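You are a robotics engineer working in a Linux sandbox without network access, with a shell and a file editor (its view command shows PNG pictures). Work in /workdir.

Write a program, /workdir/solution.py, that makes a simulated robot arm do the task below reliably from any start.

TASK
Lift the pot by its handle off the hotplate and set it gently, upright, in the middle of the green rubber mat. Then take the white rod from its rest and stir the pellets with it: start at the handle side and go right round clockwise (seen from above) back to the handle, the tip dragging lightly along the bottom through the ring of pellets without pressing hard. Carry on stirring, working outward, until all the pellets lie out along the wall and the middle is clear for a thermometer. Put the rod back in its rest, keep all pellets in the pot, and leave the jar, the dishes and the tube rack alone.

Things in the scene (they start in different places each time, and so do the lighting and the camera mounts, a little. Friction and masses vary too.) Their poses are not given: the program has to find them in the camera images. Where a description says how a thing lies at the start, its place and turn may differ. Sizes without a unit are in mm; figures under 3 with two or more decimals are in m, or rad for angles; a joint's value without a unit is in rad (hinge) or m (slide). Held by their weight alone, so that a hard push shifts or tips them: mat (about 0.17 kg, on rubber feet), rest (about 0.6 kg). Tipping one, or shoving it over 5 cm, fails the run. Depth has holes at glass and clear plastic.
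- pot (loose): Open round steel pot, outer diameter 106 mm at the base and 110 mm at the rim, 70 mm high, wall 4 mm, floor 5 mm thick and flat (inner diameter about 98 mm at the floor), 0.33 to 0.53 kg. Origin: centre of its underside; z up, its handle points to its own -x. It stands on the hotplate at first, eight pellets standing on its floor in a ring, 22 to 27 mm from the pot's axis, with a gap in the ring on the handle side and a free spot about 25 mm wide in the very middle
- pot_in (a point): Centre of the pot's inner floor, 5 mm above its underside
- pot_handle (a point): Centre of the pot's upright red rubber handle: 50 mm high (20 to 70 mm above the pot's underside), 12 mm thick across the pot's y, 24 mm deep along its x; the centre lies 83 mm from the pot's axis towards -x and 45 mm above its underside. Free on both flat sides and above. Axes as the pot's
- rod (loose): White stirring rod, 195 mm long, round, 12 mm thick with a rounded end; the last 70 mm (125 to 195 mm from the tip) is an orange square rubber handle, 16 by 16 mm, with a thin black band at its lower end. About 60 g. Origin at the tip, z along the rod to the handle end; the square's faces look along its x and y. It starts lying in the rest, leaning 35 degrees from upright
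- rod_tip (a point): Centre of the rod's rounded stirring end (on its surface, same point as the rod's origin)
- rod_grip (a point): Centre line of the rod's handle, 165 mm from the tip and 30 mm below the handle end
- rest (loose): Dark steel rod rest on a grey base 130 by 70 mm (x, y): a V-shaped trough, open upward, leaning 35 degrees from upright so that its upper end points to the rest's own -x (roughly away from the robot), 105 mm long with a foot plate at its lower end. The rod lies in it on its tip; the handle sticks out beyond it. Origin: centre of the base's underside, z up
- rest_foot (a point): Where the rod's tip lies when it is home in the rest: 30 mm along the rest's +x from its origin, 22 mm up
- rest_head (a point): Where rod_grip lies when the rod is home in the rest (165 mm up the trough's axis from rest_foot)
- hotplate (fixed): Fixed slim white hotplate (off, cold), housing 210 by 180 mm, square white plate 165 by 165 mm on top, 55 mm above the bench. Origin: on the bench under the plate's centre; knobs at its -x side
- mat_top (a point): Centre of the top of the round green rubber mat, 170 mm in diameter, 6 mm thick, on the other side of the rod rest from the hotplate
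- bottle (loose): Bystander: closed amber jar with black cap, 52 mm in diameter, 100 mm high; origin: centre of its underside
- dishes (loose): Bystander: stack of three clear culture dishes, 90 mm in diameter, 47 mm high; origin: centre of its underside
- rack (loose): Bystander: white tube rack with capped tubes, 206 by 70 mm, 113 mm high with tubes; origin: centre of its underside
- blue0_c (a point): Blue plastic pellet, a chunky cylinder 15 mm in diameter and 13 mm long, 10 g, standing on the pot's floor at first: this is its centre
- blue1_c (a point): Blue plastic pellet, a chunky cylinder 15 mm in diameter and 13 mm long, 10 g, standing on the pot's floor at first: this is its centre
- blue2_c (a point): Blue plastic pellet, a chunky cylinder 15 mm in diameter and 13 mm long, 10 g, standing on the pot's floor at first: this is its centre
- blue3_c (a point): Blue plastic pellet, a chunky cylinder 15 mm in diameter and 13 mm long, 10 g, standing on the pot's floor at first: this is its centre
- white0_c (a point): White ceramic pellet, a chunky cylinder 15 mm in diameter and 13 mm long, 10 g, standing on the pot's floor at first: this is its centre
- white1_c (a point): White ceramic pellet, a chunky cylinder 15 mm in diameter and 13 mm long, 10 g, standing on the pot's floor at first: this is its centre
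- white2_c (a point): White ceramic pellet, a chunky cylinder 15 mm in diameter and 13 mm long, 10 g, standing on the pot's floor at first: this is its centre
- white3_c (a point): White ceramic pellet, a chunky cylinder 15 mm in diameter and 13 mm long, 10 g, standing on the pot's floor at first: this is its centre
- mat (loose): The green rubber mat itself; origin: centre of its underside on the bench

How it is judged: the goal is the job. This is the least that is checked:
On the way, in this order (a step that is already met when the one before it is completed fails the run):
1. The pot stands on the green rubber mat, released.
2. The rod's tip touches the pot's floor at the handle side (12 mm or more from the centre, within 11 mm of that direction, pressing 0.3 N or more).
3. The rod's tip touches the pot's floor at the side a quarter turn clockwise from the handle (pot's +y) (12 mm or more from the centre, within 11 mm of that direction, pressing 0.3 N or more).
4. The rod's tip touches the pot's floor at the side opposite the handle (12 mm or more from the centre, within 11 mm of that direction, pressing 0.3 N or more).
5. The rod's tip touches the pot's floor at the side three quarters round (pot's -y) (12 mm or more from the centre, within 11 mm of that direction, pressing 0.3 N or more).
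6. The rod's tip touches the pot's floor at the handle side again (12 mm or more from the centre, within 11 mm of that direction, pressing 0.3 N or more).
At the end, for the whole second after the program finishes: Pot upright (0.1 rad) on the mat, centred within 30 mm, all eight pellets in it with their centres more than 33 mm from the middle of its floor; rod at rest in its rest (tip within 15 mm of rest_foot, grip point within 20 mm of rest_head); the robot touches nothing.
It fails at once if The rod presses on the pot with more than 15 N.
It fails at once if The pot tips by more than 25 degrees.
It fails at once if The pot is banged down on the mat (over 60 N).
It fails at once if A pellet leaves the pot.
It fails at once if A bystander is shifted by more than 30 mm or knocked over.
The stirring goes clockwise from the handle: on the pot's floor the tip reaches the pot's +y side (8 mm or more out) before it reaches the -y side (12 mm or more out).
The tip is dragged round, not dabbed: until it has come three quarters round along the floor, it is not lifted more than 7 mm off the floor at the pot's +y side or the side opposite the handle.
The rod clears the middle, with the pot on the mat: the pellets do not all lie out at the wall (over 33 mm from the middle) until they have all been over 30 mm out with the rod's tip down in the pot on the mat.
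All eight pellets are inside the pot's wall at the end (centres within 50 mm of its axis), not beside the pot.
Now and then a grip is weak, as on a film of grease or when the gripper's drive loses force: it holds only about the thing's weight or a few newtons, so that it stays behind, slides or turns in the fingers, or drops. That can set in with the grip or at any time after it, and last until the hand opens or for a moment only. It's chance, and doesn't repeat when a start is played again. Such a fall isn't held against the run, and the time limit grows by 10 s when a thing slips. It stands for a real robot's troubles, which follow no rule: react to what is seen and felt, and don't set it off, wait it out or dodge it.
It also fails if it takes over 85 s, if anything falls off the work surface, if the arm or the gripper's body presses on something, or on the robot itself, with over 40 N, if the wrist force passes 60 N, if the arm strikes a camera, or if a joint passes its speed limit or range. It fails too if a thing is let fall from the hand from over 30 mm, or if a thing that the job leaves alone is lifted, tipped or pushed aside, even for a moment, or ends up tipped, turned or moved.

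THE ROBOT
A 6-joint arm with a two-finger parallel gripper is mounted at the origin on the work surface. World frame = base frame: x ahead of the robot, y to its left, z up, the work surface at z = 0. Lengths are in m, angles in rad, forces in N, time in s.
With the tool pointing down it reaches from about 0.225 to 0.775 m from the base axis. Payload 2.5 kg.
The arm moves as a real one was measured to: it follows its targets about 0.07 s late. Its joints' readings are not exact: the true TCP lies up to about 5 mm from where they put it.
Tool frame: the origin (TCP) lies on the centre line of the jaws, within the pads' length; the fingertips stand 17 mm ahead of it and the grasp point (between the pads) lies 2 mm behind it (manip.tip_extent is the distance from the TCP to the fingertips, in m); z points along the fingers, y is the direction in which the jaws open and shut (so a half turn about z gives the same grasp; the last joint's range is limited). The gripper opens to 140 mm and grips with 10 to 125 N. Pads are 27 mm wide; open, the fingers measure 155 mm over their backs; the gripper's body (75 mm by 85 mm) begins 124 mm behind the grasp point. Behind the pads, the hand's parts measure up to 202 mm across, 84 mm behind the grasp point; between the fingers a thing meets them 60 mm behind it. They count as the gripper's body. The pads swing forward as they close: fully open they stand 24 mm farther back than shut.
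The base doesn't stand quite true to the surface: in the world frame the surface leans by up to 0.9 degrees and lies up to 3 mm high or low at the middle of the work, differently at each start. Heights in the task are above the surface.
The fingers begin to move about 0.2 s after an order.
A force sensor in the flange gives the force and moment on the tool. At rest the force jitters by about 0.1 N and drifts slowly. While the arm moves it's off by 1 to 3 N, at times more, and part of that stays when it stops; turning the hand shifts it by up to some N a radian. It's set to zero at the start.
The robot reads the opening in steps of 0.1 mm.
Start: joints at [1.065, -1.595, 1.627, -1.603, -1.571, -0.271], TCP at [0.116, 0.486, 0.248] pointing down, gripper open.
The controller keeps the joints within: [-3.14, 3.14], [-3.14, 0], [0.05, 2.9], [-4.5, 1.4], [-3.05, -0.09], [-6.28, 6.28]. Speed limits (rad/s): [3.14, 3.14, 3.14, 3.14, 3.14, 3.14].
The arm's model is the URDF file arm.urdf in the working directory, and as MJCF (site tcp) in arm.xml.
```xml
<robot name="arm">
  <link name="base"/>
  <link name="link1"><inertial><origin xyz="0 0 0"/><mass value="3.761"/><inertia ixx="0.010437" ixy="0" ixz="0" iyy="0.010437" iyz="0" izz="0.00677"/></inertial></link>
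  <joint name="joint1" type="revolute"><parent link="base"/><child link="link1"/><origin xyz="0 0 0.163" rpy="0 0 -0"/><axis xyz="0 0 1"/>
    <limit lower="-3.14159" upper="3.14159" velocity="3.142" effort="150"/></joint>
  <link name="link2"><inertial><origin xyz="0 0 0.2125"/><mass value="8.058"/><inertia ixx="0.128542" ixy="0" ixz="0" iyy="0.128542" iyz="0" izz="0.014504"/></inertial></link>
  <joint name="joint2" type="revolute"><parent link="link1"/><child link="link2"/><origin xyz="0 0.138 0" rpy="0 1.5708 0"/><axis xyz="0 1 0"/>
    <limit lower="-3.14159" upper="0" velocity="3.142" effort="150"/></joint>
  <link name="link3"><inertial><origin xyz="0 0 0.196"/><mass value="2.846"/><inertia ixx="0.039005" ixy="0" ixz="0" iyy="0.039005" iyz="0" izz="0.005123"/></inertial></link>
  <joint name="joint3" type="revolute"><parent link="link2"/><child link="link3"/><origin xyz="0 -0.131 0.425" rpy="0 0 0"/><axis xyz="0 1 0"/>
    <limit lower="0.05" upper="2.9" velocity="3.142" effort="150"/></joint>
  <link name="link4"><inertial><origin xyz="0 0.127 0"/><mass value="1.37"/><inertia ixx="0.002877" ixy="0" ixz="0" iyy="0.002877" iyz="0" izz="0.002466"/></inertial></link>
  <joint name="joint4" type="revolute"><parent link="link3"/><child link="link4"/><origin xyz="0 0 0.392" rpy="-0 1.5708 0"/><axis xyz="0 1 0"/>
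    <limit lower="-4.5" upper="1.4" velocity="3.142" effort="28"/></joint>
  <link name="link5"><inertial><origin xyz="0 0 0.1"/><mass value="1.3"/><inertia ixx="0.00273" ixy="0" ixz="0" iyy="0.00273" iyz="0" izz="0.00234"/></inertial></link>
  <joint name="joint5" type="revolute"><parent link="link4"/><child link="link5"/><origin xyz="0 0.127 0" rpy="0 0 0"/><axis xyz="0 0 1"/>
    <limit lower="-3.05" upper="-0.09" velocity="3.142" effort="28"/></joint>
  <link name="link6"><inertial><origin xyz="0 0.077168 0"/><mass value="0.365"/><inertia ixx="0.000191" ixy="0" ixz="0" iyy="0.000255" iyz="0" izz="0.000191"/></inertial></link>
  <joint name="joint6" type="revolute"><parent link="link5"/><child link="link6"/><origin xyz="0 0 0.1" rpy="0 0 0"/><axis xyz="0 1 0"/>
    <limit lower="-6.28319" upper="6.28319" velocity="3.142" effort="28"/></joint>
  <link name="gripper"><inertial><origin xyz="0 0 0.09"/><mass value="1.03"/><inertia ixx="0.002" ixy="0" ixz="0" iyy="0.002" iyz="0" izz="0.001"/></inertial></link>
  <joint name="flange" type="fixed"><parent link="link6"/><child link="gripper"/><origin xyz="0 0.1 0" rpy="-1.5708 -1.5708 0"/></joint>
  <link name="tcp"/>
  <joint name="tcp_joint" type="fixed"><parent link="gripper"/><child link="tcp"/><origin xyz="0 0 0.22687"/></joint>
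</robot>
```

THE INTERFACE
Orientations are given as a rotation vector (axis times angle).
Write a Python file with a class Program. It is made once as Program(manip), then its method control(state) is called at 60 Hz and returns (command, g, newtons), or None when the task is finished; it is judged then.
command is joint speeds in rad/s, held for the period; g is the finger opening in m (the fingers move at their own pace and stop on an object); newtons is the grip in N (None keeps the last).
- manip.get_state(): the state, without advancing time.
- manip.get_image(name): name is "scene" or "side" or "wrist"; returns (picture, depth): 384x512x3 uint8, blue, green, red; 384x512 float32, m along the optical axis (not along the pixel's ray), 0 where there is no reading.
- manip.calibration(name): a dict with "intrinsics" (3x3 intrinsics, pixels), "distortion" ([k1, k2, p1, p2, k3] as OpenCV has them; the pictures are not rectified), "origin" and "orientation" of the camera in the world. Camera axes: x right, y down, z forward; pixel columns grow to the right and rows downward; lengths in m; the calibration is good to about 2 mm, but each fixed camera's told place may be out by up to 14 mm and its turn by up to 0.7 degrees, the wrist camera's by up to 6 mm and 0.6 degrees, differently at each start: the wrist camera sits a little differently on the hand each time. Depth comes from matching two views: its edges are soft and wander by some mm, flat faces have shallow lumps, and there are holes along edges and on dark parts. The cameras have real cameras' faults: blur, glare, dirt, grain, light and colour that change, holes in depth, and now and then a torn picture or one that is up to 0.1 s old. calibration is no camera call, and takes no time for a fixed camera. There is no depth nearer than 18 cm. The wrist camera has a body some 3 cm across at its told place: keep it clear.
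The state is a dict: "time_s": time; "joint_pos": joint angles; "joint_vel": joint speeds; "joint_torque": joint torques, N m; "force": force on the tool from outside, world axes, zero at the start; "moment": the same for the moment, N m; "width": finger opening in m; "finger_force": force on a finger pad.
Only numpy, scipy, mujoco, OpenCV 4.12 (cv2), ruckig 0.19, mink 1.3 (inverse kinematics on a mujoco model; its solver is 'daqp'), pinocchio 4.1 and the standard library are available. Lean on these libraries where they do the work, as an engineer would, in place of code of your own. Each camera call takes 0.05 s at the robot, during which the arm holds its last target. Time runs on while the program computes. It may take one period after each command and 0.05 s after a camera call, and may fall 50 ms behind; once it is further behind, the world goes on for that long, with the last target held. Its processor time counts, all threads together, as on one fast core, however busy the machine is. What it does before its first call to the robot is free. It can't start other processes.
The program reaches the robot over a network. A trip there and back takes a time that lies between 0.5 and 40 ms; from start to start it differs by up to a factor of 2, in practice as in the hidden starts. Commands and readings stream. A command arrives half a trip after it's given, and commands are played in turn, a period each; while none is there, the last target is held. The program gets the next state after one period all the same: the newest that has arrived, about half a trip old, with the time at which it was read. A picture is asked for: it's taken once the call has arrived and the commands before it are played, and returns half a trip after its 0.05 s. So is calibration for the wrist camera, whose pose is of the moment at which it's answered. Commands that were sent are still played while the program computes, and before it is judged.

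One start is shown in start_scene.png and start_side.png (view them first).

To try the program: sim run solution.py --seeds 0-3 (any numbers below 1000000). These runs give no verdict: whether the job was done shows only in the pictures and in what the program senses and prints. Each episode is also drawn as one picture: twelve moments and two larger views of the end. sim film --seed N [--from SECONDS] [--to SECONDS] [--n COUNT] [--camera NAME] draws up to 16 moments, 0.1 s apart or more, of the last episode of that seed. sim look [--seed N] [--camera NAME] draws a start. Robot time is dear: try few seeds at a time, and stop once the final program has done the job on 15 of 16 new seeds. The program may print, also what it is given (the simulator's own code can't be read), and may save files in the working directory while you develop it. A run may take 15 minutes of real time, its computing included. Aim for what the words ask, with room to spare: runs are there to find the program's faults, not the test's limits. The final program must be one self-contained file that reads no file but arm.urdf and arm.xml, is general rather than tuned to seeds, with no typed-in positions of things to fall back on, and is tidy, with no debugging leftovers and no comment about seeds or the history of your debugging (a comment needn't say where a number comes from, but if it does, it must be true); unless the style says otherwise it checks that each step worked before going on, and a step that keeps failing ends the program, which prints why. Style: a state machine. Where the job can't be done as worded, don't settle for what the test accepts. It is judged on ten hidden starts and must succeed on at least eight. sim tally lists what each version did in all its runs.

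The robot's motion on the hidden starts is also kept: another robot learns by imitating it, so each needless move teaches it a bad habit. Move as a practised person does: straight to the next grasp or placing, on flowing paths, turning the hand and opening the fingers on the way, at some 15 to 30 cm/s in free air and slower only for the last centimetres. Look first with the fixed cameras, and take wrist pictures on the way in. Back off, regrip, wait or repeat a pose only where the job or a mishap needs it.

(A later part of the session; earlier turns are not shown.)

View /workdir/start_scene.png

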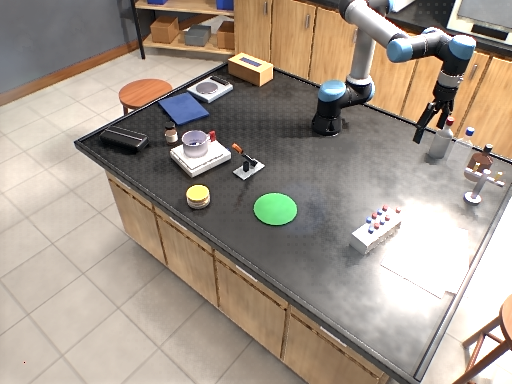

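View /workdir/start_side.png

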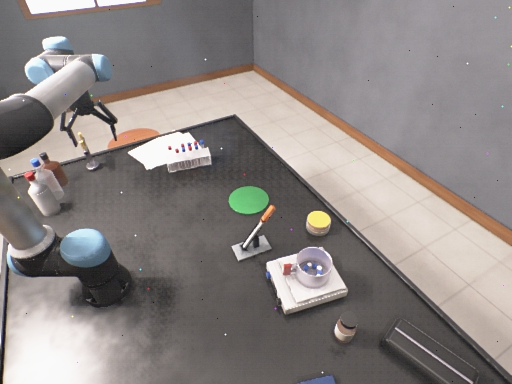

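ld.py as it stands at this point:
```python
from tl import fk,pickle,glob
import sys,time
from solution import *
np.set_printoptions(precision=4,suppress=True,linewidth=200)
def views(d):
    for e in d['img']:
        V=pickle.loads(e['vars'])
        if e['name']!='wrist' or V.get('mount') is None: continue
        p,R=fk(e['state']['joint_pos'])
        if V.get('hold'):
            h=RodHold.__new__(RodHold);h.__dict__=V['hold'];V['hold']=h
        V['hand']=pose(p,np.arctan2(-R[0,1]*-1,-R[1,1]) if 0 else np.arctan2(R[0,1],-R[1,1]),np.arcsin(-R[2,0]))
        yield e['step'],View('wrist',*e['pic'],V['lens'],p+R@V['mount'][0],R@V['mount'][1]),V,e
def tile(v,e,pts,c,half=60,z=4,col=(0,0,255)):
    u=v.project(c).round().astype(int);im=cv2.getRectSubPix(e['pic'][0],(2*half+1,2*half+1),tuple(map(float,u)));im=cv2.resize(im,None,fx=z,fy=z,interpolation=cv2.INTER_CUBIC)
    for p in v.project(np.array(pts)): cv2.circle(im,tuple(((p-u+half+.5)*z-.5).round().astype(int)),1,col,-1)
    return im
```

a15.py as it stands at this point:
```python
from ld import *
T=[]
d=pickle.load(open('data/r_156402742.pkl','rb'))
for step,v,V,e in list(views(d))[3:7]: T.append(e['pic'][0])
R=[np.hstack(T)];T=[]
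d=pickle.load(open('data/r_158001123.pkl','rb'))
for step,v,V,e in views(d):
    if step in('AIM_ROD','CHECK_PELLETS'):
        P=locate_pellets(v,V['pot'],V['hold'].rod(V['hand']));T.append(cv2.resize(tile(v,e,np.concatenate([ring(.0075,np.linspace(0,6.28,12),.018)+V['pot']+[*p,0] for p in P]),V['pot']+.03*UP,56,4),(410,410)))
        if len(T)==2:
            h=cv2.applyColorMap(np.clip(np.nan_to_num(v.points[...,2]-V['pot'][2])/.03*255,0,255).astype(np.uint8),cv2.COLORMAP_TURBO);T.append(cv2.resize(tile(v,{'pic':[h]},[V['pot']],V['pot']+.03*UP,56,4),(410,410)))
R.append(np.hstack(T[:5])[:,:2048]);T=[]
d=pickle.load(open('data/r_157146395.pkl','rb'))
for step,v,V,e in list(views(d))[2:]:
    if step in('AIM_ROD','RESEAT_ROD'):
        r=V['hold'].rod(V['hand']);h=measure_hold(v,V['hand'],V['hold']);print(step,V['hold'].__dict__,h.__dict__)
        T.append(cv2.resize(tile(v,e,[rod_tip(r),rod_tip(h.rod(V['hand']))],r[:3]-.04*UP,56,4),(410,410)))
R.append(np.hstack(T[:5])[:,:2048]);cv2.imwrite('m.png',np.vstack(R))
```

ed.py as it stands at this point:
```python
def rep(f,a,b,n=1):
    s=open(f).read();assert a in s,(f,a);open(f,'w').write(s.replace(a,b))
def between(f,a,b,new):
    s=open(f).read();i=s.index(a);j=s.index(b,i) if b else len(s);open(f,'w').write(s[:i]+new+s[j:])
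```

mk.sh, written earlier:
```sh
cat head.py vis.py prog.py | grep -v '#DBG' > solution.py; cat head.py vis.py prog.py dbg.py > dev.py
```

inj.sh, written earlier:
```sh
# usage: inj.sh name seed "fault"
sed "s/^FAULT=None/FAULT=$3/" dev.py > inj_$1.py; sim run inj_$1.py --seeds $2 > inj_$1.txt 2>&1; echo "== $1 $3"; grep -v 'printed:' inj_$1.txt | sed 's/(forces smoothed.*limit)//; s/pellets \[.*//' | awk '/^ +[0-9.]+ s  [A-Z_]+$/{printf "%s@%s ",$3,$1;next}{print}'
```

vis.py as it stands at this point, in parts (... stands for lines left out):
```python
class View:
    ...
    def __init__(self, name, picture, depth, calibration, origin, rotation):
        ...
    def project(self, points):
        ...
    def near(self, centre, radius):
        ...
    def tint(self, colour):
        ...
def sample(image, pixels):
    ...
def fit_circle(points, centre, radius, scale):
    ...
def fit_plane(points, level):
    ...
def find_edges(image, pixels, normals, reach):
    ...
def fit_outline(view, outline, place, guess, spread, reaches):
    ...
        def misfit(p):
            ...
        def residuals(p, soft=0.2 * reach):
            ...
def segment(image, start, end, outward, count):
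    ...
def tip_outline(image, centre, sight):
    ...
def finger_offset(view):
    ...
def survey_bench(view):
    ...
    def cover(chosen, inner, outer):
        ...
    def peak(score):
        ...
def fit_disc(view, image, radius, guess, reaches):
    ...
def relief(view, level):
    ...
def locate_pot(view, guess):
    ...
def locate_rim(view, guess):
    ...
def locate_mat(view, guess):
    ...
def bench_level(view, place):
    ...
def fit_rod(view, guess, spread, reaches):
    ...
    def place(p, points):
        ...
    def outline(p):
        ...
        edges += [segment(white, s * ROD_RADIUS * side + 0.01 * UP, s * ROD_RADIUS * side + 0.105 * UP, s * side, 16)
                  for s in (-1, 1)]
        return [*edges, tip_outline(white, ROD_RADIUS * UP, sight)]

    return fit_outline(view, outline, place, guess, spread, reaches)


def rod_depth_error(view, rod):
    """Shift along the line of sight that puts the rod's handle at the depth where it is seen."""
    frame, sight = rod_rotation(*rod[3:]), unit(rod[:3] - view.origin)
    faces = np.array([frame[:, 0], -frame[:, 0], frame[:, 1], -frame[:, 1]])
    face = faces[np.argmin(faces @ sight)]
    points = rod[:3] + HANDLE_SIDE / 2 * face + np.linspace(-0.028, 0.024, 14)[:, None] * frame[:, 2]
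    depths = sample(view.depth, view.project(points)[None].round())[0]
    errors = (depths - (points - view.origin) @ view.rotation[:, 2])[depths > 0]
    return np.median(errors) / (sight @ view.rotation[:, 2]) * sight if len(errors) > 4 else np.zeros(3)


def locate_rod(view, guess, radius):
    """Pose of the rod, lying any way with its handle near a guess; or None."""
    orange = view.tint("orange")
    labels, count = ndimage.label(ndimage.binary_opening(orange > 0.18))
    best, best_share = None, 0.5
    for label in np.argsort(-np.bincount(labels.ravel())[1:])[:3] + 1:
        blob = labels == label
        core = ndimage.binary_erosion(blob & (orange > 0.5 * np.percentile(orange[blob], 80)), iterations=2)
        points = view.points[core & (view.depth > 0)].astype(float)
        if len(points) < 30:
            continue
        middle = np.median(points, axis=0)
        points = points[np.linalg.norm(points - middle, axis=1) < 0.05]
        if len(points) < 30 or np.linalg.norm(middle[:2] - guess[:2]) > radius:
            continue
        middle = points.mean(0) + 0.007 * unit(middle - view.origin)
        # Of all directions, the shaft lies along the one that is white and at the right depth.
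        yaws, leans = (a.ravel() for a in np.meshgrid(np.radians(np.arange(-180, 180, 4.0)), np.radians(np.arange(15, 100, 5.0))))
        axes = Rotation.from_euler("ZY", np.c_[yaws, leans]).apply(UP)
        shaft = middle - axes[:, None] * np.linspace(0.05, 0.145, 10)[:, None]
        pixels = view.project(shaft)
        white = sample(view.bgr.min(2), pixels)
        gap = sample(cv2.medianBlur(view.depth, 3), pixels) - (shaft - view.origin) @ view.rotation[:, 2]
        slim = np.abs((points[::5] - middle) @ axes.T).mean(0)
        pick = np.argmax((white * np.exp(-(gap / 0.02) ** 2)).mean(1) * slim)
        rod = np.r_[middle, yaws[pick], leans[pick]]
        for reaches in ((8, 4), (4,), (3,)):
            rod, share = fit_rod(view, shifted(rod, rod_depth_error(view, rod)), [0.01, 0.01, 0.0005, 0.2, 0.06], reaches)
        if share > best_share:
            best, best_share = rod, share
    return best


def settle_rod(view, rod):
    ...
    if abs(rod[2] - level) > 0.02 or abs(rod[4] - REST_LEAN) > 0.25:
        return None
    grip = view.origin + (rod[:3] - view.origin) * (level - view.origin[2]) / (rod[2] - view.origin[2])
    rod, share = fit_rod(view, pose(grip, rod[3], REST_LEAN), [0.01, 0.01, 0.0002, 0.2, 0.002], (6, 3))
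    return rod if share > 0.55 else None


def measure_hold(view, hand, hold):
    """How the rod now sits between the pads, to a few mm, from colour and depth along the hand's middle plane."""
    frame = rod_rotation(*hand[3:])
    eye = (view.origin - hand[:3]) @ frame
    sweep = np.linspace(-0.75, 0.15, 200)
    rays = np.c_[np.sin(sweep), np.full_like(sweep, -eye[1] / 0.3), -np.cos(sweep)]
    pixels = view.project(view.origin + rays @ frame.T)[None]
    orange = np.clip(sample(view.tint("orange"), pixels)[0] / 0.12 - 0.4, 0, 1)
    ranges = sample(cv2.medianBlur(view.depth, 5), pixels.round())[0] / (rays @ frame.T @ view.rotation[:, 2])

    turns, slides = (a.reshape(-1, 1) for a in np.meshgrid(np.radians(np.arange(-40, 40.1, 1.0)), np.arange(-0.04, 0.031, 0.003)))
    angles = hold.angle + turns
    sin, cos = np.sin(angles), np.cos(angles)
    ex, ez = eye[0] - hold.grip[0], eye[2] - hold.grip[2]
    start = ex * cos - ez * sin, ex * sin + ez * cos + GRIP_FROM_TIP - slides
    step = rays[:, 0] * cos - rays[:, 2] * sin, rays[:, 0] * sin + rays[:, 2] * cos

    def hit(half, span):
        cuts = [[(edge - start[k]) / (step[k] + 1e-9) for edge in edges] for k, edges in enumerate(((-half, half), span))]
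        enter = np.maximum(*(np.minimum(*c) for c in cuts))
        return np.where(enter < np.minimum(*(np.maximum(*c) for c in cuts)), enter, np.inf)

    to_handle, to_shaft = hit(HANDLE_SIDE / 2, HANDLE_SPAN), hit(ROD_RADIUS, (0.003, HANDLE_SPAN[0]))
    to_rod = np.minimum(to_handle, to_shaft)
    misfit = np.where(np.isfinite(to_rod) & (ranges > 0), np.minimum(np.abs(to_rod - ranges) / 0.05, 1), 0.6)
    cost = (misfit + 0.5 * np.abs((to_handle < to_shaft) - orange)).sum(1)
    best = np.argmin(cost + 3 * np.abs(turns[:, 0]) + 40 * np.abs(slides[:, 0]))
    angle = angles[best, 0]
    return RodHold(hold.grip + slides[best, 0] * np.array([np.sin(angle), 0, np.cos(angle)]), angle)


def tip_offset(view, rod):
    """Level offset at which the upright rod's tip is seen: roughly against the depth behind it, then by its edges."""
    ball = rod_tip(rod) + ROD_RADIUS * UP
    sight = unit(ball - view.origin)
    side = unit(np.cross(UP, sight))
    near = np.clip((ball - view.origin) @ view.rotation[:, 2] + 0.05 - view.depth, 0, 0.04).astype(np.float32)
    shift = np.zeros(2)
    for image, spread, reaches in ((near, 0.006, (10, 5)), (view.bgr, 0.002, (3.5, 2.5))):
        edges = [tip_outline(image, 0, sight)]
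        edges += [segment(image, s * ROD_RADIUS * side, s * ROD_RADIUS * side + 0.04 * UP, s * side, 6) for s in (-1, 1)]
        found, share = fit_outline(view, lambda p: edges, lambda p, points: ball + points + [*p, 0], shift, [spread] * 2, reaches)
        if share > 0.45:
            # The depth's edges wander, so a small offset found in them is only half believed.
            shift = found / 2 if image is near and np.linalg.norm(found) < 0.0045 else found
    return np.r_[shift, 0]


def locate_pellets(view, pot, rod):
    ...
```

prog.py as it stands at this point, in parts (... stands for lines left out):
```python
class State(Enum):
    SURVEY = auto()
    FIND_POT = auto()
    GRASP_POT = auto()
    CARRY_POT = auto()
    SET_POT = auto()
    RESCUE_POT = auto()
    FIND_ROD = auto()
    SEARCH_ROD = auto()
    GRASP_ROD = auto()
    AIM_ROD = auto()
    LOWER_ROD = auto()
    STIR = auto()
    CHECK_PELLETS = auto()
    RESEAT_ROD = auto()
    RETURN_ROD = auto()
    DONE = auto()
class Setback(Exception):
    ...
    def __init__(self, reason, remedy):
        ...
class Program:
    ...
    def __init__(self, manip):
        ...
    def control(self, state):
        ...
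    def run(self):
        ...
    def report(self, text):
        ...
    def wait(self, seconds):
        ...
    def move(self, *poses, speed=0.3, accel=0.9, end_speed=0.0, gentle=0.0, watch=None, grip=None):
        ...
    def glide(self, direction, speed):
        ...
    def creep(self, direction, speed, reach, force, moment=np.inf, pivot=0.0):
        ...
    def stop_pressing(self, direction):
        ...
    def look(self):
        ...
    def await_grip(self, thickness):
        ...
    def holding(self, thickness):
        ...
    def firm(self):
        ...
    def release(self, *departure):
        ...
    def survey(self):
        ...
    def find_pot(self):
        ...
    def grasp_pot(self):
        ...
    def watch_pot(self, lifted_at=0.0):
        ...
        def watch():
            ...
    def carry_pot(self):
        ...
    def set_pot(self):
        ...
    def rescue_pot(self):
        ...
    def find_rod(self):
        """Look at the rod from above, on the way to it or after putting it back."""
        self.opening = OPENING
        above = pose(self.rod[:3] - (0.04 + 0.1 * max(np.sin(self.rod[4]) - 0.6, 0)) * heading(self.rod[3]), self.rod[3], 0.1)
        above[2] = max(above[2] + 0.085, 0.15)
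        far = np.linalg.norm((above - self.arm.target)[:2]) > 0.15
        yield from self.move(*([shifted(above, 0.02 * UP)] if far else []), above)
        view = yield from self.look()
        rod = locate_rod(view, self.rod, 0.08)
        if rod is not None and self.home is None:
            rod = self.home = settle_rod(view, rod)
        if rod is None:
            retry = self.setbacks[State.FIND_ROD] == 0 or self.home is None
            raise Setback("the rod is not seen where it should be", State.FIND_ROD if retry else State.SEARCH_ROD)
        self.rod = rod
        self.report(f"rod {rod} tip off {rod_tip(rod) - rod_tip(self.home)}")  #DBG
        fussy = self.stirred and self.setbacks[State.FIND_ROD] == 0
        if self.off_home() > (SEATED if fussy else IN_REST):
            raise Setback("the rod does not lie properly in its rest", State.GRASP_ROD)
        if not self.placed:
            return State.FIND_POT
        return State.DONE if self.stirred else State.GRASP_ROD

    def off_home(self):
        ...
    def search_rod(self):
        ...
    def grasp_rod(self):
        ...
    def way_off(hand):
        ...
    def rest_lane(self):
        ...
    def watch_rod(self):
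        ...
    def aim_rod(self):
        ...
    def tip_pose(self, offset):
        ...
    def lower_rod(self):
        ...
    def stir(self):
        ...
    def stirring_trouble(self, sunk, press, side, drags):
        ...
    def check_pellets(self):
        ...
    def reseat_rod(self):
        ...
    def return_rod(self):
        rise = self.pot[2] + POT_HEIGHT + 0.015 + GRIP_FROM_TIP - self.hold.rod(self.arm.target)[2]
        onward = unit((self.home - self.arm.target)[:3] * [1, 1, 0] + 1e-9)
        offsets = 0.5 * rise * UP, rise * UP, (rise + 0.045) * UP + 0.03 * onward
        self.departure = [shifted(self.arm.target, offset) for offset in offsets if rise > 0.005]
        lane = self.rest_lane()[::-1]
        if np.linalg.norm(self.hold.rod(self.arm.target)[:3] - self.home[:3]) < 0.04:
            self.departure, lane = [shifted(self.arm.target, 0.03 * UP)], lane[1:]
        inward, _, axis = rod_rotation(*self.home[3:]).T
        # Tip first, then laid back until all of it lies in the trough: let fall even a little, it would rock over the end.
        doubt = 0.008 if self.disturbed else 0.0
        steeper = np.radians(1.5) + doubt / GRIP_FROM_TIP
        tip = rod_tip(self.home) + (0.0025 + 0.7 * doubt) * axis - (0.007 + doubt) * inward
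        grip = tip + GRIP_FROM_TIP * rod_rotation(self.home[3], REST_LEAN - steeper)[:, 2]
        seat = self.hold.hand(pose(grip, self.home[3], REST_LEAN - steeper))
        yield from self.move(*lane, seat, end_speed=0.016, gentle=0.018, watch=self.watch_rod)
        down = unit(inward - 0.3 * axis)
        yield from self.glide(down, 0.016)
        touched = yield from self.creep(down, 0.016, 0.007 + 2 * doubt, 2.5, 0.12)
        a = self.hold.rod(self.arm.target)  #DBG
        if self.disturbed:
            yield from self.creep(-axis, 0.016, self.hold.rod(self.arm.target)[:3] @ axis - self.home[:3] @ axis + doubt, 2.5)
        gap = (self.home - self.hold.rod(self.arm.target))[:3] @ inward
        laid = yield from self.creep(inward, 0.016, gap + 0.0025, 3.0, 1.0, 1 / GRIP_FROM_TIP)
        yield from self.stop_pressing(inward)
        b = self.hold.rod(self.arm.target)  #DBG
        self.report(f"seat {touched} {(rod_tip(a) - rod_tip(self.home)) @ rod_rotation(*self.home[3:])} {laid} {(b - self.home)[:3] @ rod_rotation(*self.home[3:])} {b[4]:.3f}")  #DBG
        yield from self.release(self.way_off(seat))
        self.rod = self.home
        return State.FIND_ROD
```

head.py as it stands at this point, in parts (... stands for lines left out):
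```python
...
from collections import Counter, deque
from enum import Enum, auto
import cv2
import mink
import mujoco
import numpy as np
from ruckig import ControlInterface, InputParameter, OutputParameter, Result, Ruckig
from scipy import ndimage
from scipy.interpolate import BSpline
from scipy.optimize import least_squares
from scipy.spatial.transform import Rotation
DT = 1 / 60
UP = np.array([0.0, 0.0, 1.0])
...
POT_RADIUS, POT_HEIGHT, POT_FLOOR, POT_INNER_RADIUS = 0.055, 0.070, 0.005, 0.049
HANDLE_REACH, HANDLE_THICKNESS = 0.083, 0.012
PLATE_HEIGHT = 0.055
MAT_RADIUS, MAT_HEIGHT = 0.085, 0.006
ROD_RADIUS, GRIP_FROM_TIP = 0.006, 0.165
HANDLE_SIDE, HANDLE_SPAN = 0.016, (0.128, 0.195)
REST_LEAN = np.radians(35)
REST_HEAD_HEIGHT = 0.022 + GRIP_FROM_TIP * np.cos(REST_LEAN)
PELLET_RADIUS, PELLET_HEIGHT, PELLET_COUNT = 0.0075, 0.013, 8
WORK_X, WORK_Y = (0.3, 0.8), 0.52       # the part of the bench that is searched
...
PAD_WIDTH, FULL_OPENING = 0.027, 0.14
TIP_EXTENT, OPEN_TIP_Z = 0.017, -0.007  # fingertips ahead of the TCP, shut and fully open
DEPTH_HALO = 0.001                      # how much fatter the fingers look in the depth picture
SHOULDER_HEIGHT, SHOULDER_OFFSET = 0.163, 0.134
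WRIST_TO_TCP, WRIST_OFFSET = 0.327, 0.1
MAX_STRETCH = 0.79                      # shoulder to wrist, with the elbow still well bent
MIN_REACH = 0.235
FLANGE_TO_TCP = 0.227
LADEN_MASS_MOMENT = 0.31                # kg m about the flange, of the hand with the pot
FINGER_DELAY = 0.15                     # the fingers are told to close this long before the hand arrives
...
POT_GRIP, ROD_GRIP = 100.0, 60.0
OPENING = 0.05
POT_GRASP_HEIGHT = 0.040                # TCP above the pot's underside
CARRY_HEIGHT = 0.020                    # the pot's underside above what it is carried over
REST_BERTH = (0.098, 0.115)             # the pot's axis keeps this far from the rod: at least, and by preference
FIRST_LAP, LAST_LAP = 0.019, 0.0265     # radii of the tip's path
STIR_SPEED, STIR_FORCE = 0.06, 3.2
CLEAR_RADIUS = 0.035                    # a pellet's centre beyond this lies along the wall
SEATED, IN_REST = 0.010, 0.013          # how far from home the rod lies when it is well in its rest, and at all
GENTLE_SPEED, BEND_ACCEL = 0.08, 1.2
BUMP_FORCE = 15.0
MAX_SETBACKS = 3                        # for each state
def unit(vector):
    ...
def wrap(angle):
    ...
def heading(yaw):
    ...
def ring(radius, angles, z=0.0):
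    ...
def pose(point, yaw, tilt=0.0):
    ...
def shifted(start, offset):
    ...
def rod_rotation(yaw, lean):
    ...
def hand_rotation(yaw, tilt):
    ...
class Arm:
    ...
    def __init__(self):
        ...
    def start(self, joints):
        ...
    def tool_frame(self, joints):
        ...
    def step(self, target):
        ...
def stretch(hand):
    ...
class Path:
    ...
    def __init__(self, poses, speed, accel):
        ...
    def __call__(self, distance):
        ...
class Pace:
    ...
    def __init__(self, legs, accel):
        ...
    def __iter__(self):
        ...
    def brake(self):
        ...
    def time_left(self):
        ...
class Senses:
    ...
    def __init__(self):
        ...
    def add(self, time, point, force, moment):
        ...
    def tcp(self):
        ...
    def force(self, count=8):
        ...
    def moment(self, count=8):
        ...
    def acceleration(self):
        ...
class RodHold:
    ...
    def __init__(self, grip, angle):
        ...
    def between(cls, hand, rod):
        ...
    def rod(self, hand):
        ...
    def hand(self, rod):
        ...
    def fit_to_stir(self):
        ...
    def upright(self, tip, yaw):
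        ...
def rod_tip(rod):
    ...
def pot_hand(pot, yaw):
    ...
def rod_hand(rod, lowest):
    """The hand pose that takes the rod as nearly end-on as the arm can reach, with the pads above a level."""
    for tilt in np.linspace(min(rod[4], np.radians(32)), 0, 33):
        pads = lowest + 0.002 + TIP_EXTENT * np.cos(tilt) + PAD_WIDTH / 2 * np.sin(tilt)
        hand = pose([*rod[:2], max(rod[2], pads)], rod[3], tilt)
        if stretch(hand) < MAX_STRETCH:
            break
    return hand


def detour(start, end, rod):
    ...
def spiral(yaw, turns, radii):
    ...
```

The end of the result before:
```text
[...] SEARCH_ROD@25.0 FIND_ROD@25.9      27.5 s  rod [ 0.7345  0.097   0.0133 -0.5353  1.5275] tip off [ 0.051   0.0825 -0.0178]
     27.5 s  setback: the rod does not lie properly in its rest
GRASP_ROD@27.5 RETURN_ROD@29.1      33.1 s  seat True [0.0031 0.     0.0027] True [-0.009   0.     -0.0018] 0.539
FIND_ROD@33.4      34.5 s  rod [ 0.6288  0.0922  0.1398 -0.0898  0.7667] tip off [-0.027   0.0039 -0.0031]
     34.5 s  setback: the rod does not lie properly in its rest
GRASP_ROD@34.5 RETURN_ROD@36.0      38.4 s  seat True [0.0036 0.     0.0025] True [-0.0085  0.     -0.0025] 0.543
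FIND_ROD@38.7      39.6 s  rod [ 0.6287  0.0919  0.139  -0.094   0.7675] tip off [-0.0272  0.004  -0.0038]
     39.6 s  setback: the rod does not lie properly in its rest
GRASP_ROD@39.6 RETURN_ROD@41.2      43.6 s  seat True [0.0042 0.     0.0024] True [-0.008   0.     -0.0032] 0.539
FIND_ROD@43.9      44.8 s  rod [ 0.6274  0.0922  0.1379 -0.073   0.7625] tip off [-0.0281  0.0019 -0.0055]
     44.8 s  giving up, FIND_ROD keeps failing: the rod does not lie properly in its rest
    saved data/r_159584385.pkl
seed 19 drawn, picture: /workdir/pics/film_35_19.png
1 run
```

```bash
cd /workdir; cat > a15.py <<'E'
from ld import *
T=[]
d=pickle.load(open('data/r_159349846.pkl','rb'))
for step,v,V,e in list(views(d))[-4:-2]: T.append(e['pic'][0])
d=pickle.load(open('data/r_159704320.pkl','rb'));VV=list(views(d))
for step,v,V,e in VV[-5:-3]: T.append(e['pic'][0])
R=[np.hstack(T)];T=[]
for step,v,V,e in VV:
    if step in('AIM_ROD','RESEAT_ROD'):
        r=V['hold'].rod(V['hand']);h=measure_hold(v,V['hand'],V['hold']);print(step,V['hold'].__dict__,h.__dict__)
        T.append(cv2.resize(tile(v,e,[rod_tip(r),rod_tip(h.rod(V['hand']))],r[:3]-.04*UP,56,4),(512,512)))
        h=cv2.applyColorMap(np.clip((v.depth-.17)/.33*255,0,255).astype(np.uint8),cv2.COLORMAP_TURBO);h[v.depth==0]=0;T.append(cv2.resize(tile(v,{'pic':[h]},[r[:3]],r[:3]-.04*UP,56,4),(512,512)))
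        h=cv2.cvtColor(np.clip(v.tint('orange')*500,0,255).astype(np.uint8),cv2.COLOR_GRAY2BGR);T.append(cv2.resize(tile(v,{'pic':[h]},[r[:3]],r[:3]-.04*UP,56,4),(512,512)))
T.append(cv2.resize(VV[-8][3]['pic'][0],(512,512)))
R.append(np.hstack(T));cv2.imwrite('m.png',np.vstack(R))
E
python a15.py
```

View /workdir/m.png

```text
AIM_ROD {'grip': array([0., 0., 0.]), 'angle': np.float64(0.2354648648573926)} {'grip': array([-0.0003,  0.    , -0.0009]), 'angle': np.float64(0.3227313274571091)}
```

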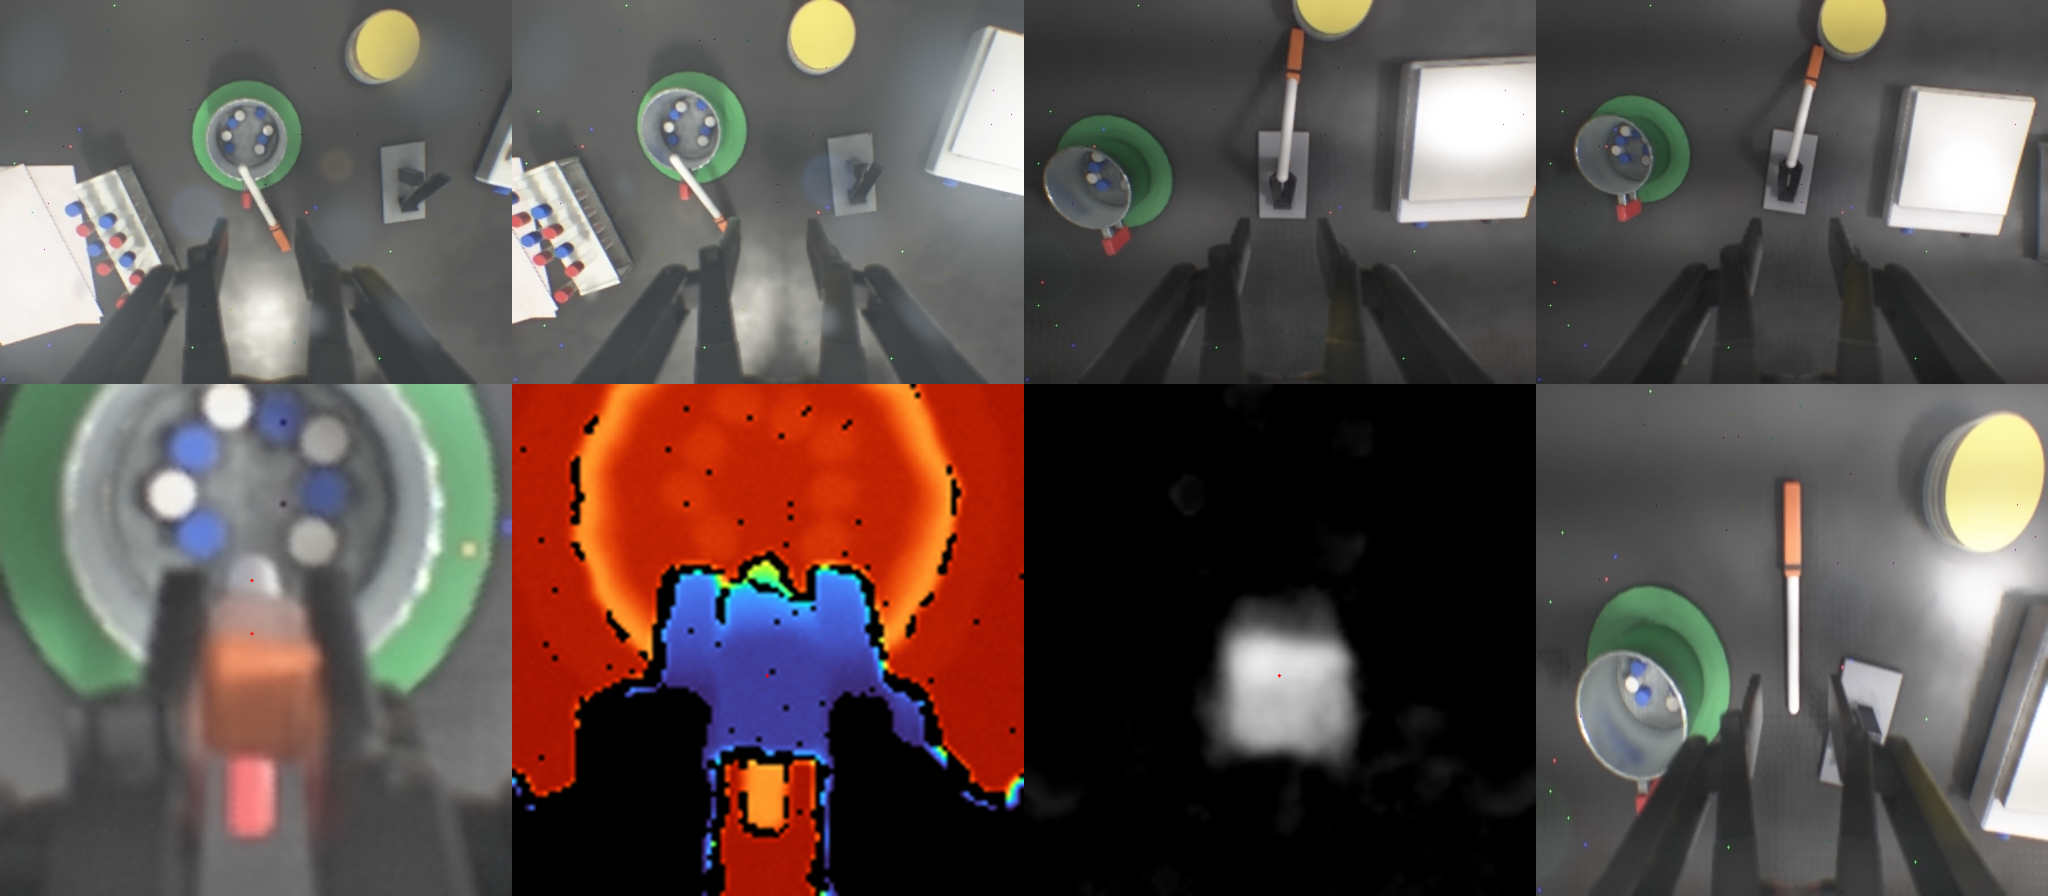

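```bash
cd /workdir; python - <<'E'
from ed import *
between('vis.py','def measure_hold','def tip_offset','''def measure_hold(view, hand, hold):
    """How the rod now sits between the pads, to a few mm, from colour and depth along the hand's middle plane."""
    frame = rod_rotation(*hand[3:])
    eye = (view.origin - hand[:3]) @ frame
    sweep = np.linspace(-0.7, 0.1, 130)
    rays = np.c_[np.sin(sweep), np.full_like(sweep, -eye[1] / 0.3), -np.cos(sweep)]
    pixels = view.project(view.origin + rays @ frame.T)[None]
    orange = np.clip(sample(view.tint("orange"), pixels)[0] / 0.15 - 0.4, 0, 1)
    ranges = sample(cv2.medianBlur(view.depth, 5), pixels.round())[0] / (rays @ frame.T @ view.rotation[:, 2])
    rays, ranges = np.float32(rays), np.float32(ranges)

    # Every way of turning and shifting the rod is ray-cast against the picture.
    turns, shifts, slides = (np.float32(a).reshape(-1, 1) for a in np.meshgrid(
        np.radians(np.linspace(-30, 30, 41)), np.linspace(-0.012, 0.012, 7), np.linspace(-0.032, 0.024, 15)))
    sin, cos = np.sin(float(hold.angle) + turns), np.cos(float(hold.angle) + turns)
    x, _, z = np.float32(eye - hold.grip)
    start = x * cos - z * sin - shifts, x * sin + z * cos + GRIP_FROM_TIP - slides
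    step = rays[:, 0] * cos - rays[:, 2] * sin + 1e-9, rays[:, 0] * sin + rays[:, 2] * cos

    def hit(half, span):
        """Range to a part of the rod, and whether the ray meets its end face."""
        side, end = ([(edge - start[k]) / step[k] for edge in edges] for k, edges in enumerate(((-half, half), span)))
        enter = np.maximum(np.minimum(*side), end[1])
        inside = enter < np.minimum(np.maximum(*side), end[0])
        return np.where(inside, enter, np.float32(np.inf)), inside & (enter == end[1])

    (to_handle, end_face), (to_shaft, _) = hit(HANDLE_SIDE / 2, HANDLE_SPAN), hit(ROD_RADIUS, (0.003, HANDLE_SPAN[0]))
    to_rod = np.minimum(to_handle, to_shaft)
    misfit = np.minimum(np.abs(to_rod - ranges) / np.where(to_handle < to_shaft, 0.02, 0.05), 1)
    depth_cost = np.where(np.isfinite(to_rod) & (ranges > 0), misfit, 0.6)
    # The handle's side, seen at a grazing angle, may shine too much to look orange.
    colour_cost = np.where(end_face, 1 - orange, np.where(to_handle < to_shaft, 0.2 * (1 - orange), orange))
    change = 3 * np.abs(turns) + 100 * np.abs(shifts) + 100 * np.abs(slides)
    best = np.argmin((depth_cost + 0.5 * colour_cost).sum(1) + change[:, 0])
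    angle = hold.angle + turns[best, 0]
    return RodHold(hold.grip + rod_rotation(0, angle) @ [shifts[best, 0], 0, slides[best, 0]], angle)


''')
rep('vis.py','np.arange(15, 100, 5.0)','np.arange(15, 136, 5.0)')
between('prog.py','        tip = rod_tip(self.home) + (0.0025','        grip = tip','''        tip = rod_tip(self.home) + (0.0025 + doubt) * axis - (0.007 + doubt) * inward
''')
rep('prog.py','down = unit(inward - 0.3 * axis)','down = inward if self.disturbed else unit(inward - 0.3 * axis)')
between('prog.py','        if self.disturbed:\n            yield from self.creep(-axis','        gap =','')
rep('prog.py','''        yield from self.stop_pressing(inward)
''','''        yield from self.stop_pressing(inward)
        if self.disturbed:
            yield from self.glide(-axis, 0.012)
            yield from self.creep(-axis, 0.012, 2 * doubt, 2.0)
            yield from self.stop_pressing(-axis)
''')
rep('head.py','''    for tilt in np.linspace(min(rod[4], np.radians(32)), 0, 33):''','''    for tilt in np.linspace(np.clip(rod[4] - np.radians(3), 0, np.radians(40)), 0, 41):''')
E
sh mk.sh; cat > a17.py <<'E'
from ld import *
for f in sorted(glob.glob('data/r_*')+glob.glob('old/r_15[5-9]*')):
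    d=pickle.load(open(f,'rb'));print(f)
    for step,v,V,e in views(d):
        if step in('AIM_ROD','RESEAT_ROD'):
            t=time.process_time();h=measure_hold(v,V['hand'],V['hold']);print('   ',step,(h.grip*1e3).round(1),round(h.angle,3),round(V['hold'].angle,3),((rod_tip(h.rod(V['hand']))-rod_tip(V['hold'].rod(V['hand'])))*1e3).round(1),round(time.process_time()-t,3))
        if step=='SEARCH_ROD':
            t=time.process_time();print('   ',step,locate_rod(v,V['rod'],.4),round(time.process_time()-t,3))
E
python a17.py
```

```text
data/r_159349846.pkl
    AIM_ROD [-4.   0.   0.1] 0.025 0.051 [ 0.3  0.  -0. ] 0.016
    SEARCH_ROD [ 0.4578  0.2407  0.0185 -2.7117  2.0749] 0.073
    SEARCH_ROD [ 0.4872  0.2557  0.0341 -2.8182  2.2661] 0.075
    SEARCH_ROD [ 0.4602  0.2409  0.0189 -2.7029  1.9962] 0.072
    SEARCH_ROD None 0.069
data/r_159514707.pkl
    AIM_ROD [0. 0. 0.] 0.052 0.052 [0. 0. 0.] 0.011
    RESEAT_ROD [0. 0. 0.] 0.052 0.052 [0. 0. 0.] 0.01
    AIM_ROD [-0.3  0.  -4. ] 0.071 0.071 [-0.  0. -4.] 0.01
data/r_159584385.pkl
    AIM_ROD [0. 0. 0.] 0.051 0.051 [0. 0. 0.] 0.013
    SEARCH_ROD [ 0.735   0.0963  0.0149 -0.5265  1.4301] 0.433
data/r_159704320.pkl
    SEARCH_ROD [0.7209 0.0918 0.0148 0.0508 1.4356] 0.121
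    AIM_ROD [0. 0. 0.] 0.314 0.235 [-12.9  -0.    0.5] 0.032
    SEARCH_ROD [ 0.7063 -0.0363  0.0293 -0.2603  2.1601] 0.086
    SEARCH_ROD [ 0.7052 -0.035   0.0299 -0.2545  2.1666] 0.07
    SEARCH_ROD None 0.007
    SEARCH_ROD [ 0.7049 -0.0337  0.0304 -0.2582  2.1764] 0.076
old/r_155253589.pkl
    AIM_ROD [0. 0. 0.] 0.053 0.053 [0. 0. 0.] 0.014
old/r_155264089.pkl
    AIM_ROD [-4.   0.   0.1] 0.026 0.052 [ 0.3  0.  -0. ] 0.015
old/r_155264767.pkl
    AIM_ROD [-4.   0.   0.1] 0.026 0.052 [ 0.3  0.  -0. ] 0.013
old/r_155331330.pkl
    AIM_ROD [0. 0. 0.] 0.052 0.052 [0. 0. 0.] 0.011
    RESEAT_ROD [0. 0. 0.] 0.052 0.052 [0. 0. 0.] 0.012
old/r_156402742.pkl
    SEARCH_ROD [0.5634 0.2475 0.0394 2.489  2.2033] 0.071
    SEARCH_ROD [0.5619 0.2477 0.039  2.5005 2.2019] 0.071
    SEARCH_ROD [0.5633 0.2483 0.0382 2.4902 2.1902] 0.072
    SEARCH_ROD [0.5639 0.2473 0.039  2.4753 2.1949] 0.074
    SEARCH_ROD [0.5489 0.2577 0.0302 2.5086 2.0433] 0.074
old/r_157146395.pkl
    AIM_ROD [0. 0. 0.] 0.052 0.052 [0. 0. 0.] 0.013
    RESEAT_ROD [0. 0. 0.] 0.052 0.052 [0. 0. 0.] 0.013
    AIM_ROD [  1.2   0.  -17.9] 0.399 0.111 [-43.7   0.  -10.8] 0.011
    AIM_ROD [  4.1   0.  -21.1] 0.189 0.11 [ -6.5   0.  -20.1] 0.011
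    AIM_ROD [  7.4   0.  -22.1] 0.216 0.111 [ -7.4   0.  -20.2] 0.011
    AIM_ROD [-0.3  0.  -4. ] 0.072 0.072 [-0.  0. -4.] 0.013
old/r_158001123.pkl
    AIM_ROD [0. 0. 0.] 0.025 0.051 [4.3 0.  0.1] 0.015
    AIM_ROD [0. 0. 0.] 0.025 0.051 [ 4.3 -0.   0.1] 0.015
    AIM_ROD [0. 0. 0.] 0.025 0.051 [4.3 0.  0.1] 0.014
    AIM_ROD [0. 0. 0.] 0.025 0.051 [ 4.3 -0.   0.1] 0.01
```

```bash
cd /workdir; python - <<'E'
from ed import *
between('vis.py','    misfit = np.minimum(np.abs(to_rod','    # The handle\'s side','''    misfit = np.minimum(np.abs(to_rod - ranges) / np.where(to_handle < to_shaft, 0.02, 0.08), 1)
    within_reach = ranges < z + GRIP_FROM_TIP
    depth_cost = np.where(ranges > 0, np.where(np.isfinite(to_rod), misfit, 0.5 + within_reach), 0.5)
''')
between('vis.py','def rod_depth_error','def locate_rod','''def deepen_rod(view, rod):
    """Move the rod along the line of sight to the depths at which its handle and, seen side-on, its shaft appear."""
    frame, sight = rod_rotation(*rod[3:]), unit(rod[:3] - view.origin)

    def correction(offset, span):
        points = rod[:3] + offset + np.linspace(*span, 14)[:, None] * frame[:, 2]
        depths = sample(view.depth, view.project(points)[None].round())[0]
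        errors = (depths - (points - view.origin) @ view.rotation[:, 2])[depths > 0]
        return np.median(errors) / (sight @ view.rotation[:, 2]) * sight if len(errors) > 4 else np.zeros(3)

    faces = np.array([frame[:, 0], -frame[:, 0], frame[:, 1], -frame[:, 1]])
    at_handle = correction(HANDLE_SIDE / 2 * faces[np.argmin(faces @ sight)], (-0.028, 0.024))
    if abs(sight @ frame[:, 2]) > 0.7:
        return shifted(rod, at_handle)
    axis = 0.1 * frame[:, 2] + at_handle - correction(-ROD_RADIUS * sight, (-0.14, -0.06))
    return pose(rod[:3] + at_handle, np.arctan2(axis[1], axis[0]), np.arccos(unit(axis)[2]))


''')
between('vis.py','        rod = np.r_[middle, yaws[pick]','        if share > best_share','''        rod = np.r_[middle, yaws[pick], leans[pick]]
        lean_play = 0.06 if abs(axes[pick] @ unit(middle - view.origin)) > 0.7 else 0.005
        for reaches in ((8, 4), (4,), (3,)):
            rod, share = fit_rod(view, deepen_rod(view, rod), [0.01, 0.01, 0.0005, 0.2, lean_play], reaches)
''')
E
sh mk.sh; python a17.py | grep -v pkl;  mv data/r_* old/
sh inj.sh a 16 "('AIM_ROD',0.45,0.3,0.03)" > o1 & sh inj.sh c 18 "('STIR',1.2,0.3,0.03)" > o3 & sh inj.sh d 19 "('RETURN_ROD',0.9,0.3,0.03)" > o4; wait; cat o1 o3 o4
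```

```text
    AIM_ROD [-4.   0.   0.1] 0.025 0.051 [ 0.3  0.  -0. ] 0.018
    SEARCH_ROD [ 0.4578  0.2407  0.0185 -2.7117  2.0749] 0.075
    SEARCH_ROD [ 0.4852  0.2548  0.0328 -2.7329  2.0909] 0.072
    SEARCH_ROD [ 0.4601  0.2405  0.0196 -2.7196  2.0781] 0.068
    SEARCH_ROD [ 0.415   0.2306 -0.0093  0.3113  1.5721] 0.065
    AIM_ROD [0. 0. 0.] 0.052 0.052 [0. 0. 0.] 0.015
    RESEAT_ROD [0. 0. 0.] 0.052 0.052 [0. 0. 0.] 0.01
    AIM_ROD [-0.2  0.  -4. ] 0.045 0.071 [ 4.4 -0.  -3.9] 0.01
    AIM_ROD [0. 0. 0.] 0.051 0.051 [0. 0. 0.] 0.014
    SEARCH_ROD [ 0.7353  0.0958  0.0153 -0.5335  1.5381] 0.46
    SEARCH_ROD [0.7225 0.0919 0.0144 0.0524 1.5502] 0.126
    AIM_ROD [0. 0. 0.] 0.209 0.235 [4.3 0.  0.1] 0.03
    SEARCH_ROD [ 0.7055 -0.0361  0.0309 -0.2613  2.179 ] 0.087
    SEARCH_ROD [ 0.7052 -0.035   0.0299 -0.2545  2.1666] 0.072
    SEARCH_ROD None 0.008
    SEARCH_ROD [ 0.7047 -0.0337  0.0304 -0.2607  2.1824] 0.068
    AIM_ROD [0. 0. 0.] 0.053 0.053 [0. 0. 0.] 0.011
    AIM_ROD [-4.   0.   0.1] 0.026 0.052 [ 0.3  0.  -0. ] 0.011
    AIM_ROD [-4.   0.   0.2] 0.052 0.052 [-4. -0.  0.] 0.011
    AIM_ROD [0. 0. 0.] 0.052 0.052 [0. 0. 0.] 0.011
    RESEAT_ROD [0. 0. 0.] 0.052 0.052 [0. 0. 0.] 0.01
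    SEARCH_ROD [0.5631 0.2478 0.0393 2.4904 2.1952] 0.065
    SEARCH_ROD [0.5614 0.248  0.039  2.5002 2.1899] 0.068
    SEARCH_ROD [0.5633 0.2483 0.0382 2.4902 2.1902] 0.067
    SEARCH_ROD [0.5638 0.2474 0.0389 2.4795 2.1812] 0.069
    SEARCH_ROD [0.5489 0.2577 0.0302 2.5086 2.0433] 0.067
    AIM_ROD [0. 0. 0.] 0.052 0.052 [0. 0. 0.] 0.012
    RESEAT_ROD [0. 0. 0.] 0.052 0.052 [0. 0. 0.] 0.012
    AIM_ROD [  4.1   0.  -21.1] 0.189 0.111 [ -6.5   0.  -20.1] 0.01
    AIM_ROD [  4.1   0.  -21.1] 0.189 0.11 [ -6.5   0.  -20.1] 0.011
    AIM_ROD [  8.3   0.  -18.2] 0.216 0.111 [ -7.    0.  -16.3] 0.012
    AIM_ROD [-0.3  0.  -4. ] 0.072 0.072 [-0.  0. -4.] 0.01
    AIM_ROD [0. 0. 0.] 0.025 0.051 [4.3 0.  0.1] 0.011
    AIM_ROD [0. 0. 0.] 0.025 0.051 [ 4.3 -0.   0.1] 0.012
    AIM_ROD [0. 0. 0.] 0.025 0.051 [4.3 0.  0.1] 0.011
    AIM_ROD [0. 0. 0.] 0.025 0.051 [ 4.3 -0.   0.1] 0.012
== a ('AIM_ROD',0.45,0.3,0.03)
seed 16: ran (46.23 s, 0.57 s of it while the program computed)
  peaks : {'wrist_N': 6.73, 'joint_speed': 0.83}
SURVEY@0.0 FIND_POT@0.2 GRASP_POT@3.6 CARRY_POT@4.9 SET_POT@7.7 FIND_ROD@9.7      11.6 s  rod [ 0.6105 -0.0061  0.1632 -0.1327  0.6109] tip off [0. 0. 0.]
GRASP_ROD@11.6 AIM_ROD@13.1      14.1 s  setback: the rod slipped out of the fingers
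SEARCH_ROD@14.1 FIND_ROD@15.0      16.3 s  rod [0.6728 0.1139 0.0134 0.3453 1.563 ] tip off [ 0.0008  0.0516 -0.0159]
     16.3 s  setback: the rod does not lie properly in its rest
GRASP_ROD@16.3 RETURN_ROD@18.0      23.2 s  seat True [ 0.0013 -0.      0.0105] False [ 0.0009 -0.      0.0005] 0.617
FIND_ROD@23.5      24.5 s  rod [ 0.6091 -0.0069  0.1588 -0.1512  0.6127] tip off [-0.0013  0.001  -0.0042]
GRASP_ROD@24.5 AIM_ROD@26.0      27.8 s  hold [0.0086 0.     0.0002] tip [ 0.     -0.0007  0.    ] pot-mat [-0.0004  0.0002  0.0021] 
LOWER_ROD@27.8      30.7 s  floor -0.0050
STIR@30.7 CHECK_PELLETS@38.1      38.2 s  pellets seen [37 38 38 38 39 39 40 43] mm from the middle
RETURN_ROD@38.2      43.4 s  seat True [ 0.0021 -0.      0.0105] False [ 0.0007 -0.     -0.0028] 0.612
FIND_ROD@43.6      44.7 s  rod [ 0.6108 -0.007   0.1591 -0.1298  0.6216] tip off [-0.0011 -0.001  -0.0031]
     44.7 s  finished: the pot is on the mat, its middle is clear and the rod is in its rest
    saved data/r_160934860.pkl
seed 16 drawn, picture: /workdir/pics/film_38_16.png
1 run
== c ('STIR',1.2,0.3,0.03)
seed 18: ran (49.88 s, 0.7 s of it while the program computed)
  peaks : {'wrist_N': 6.36, 'joint_speed': 0.64}
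SURVEY@0.0 FIND_POT@0.3 GRASP_POT@3.6 CARRY_POT@4.9 SET_POT@8.0 FIND_ROD@10.0      11.9 s  rod [0.6125 0.0506 0.1578 0.1534 0.6098] tip off [0. 0. 0.]
GRASP_ROD@11.9 AIM_ROD@13.4      15.1 s  hold [ 0.0003  0.     -0.    ] tip [0.0007 0.0004 0.    ] pot-mat [0.0002 0.0001 0.0007] 
LOWER_ROD@15.1      17.2 s  floor -0.0024
STIR@17.2      18.8 s  setback: the rod slides in the fingers
RESEAT_ROD@18.8      19.6 s  setback: the rod slipped out of the fingers
SEARCH_ROD@19.6 FIND_ROD@20.7      22.4 s  rod [ 0.4704  0.2929  0.0099 -1.8439  1.5602] tip off [-0.0042  0.4156 -0.0144]
     22.4 s  setback: the rod does not lie properly in its rest
GRASP_ROD@22.4 RETURN_ROD@24.2      29.9 s  seat True [0.0042 0.     0.0105] True [0.0003 0.     0.0013] 0.594
FIND_ROD@30.2      31.1 s  rod [0.6137 0.0502 0.1568 0.1388 0.6285] tip off [-0.0015  0.0006  0.0007]
GRASP_ROD@31.1 AIM_ROD@32.6      34.3 s  hold [0.    0.    0.004] tip [-0.0007  0.0006  0.    ] pot-mat [ 0.0001 -0.0001  0.0007] 
LOWER_ROD@34.3      36.5 s  floor -0.0029
STIR@36.5 CHECK_PELLETS@43.9      44.0 s  pellets seen [37 40 40 40 40 40 43 43] mm from the middle
RETURN_ROD@44.0      47.1 s  seat True [ 0.0025  0.     -0.0003] True [ 0.0005  0.     -0.0004] 0.607
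FIND_ROD@47.3      48.4 s  rod [0.6115 0.0501 0.1562 0.148  0.6042] tip off [-0.0003  0.0002 -0.0022]
     48.4 s  finished: the pot is on the mat, its middle is clear and the rod is in its rest
    saved data/r_160916441.pkl
seed 18 drawn, picture: /workdir/pics/film_39_18.png
1 run
== d ('RETURN_ROD',0.9,0.3,0.03)
seed 19: ran (44.21 s, 0.64 s of it while the program computed)
  peaks : {'wrist_N': 6.01, 'joint_speed': 0.83}
SURVEY@0.0 FIND_POT@0.2 GRASP_POT@3.2 CARRY_POT@4.4 SET_POT@6.9 FIND_ROD@8.9      10.8 s  rod [ 0.6362  0.0924  0.1601 -0.0685  0.6099] tip off [0. 0. 0.]
GRASP_ROD@10.8 AIM_ROD@12.3      14.0 s  hold [ 0.0044  0.     -0.0039] tip [ 0.     -0.0001  0.    ] pot-mat [0.0005 0.0001 0.0008] 
LOWER_ROD@14.0      16.4 s  floor -0.0001
STIR@16.4 CHECK_PELLETS@23.8      23.9 s  pellets seen [37 39 39 39 39 39 40 42] mm from the middle
RETURN_ROD@23.9      25.3 s  setback: the rod slipped out of the fingers
SEARCH_ROD@25.3 FIND_ROD@26.2      27.7 s  rod [ 0.7443  0.112   0.0145 -0.4449  1.5326] tip off [ 0.0535  0.0841 -0.0166]
     27.7 s  setback: the rod does not lie properly in its rest
GRASP_ROD@27.7 RETURN_ROD@29.3      29.9 s  setback: the rod slipped out of the fingers
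SEARCH_ROD@29.9 FIND_ROD@31.6      32.8 s  rod [ 0.7441  0.1087  0.0147 -0.446   1.5271] tip off [ 0.0535  0.0809 -0.0173]
     32.8 s  setback: the rod does not lie properly in its rest
GRASP_ROD@32.8 RETURN_ROD@34.4      36.7 s  setback: the rod knocked against something
RESEAT_ROD@36.7 RETURN_ROD@37.5      41.3 s  seat True [ 0.0023 -0.      0.0105] False [ 0.0012  0.     -0.0005] 0.611
FIND_ROD@41.6      42.7 s  rod [ 0.6338  0.0916  0.1583 -0.075   0.5898] tip off [ 0.0004 -0.0004 -0.0037]
     42.7 s  finished: the pot is on the mat, its middle is clear and the rod is in its rest
    saved data/r_161015437.pkl
seed 19 drawn, picture: /workdir/pics/film_40_19.png
1 run
```

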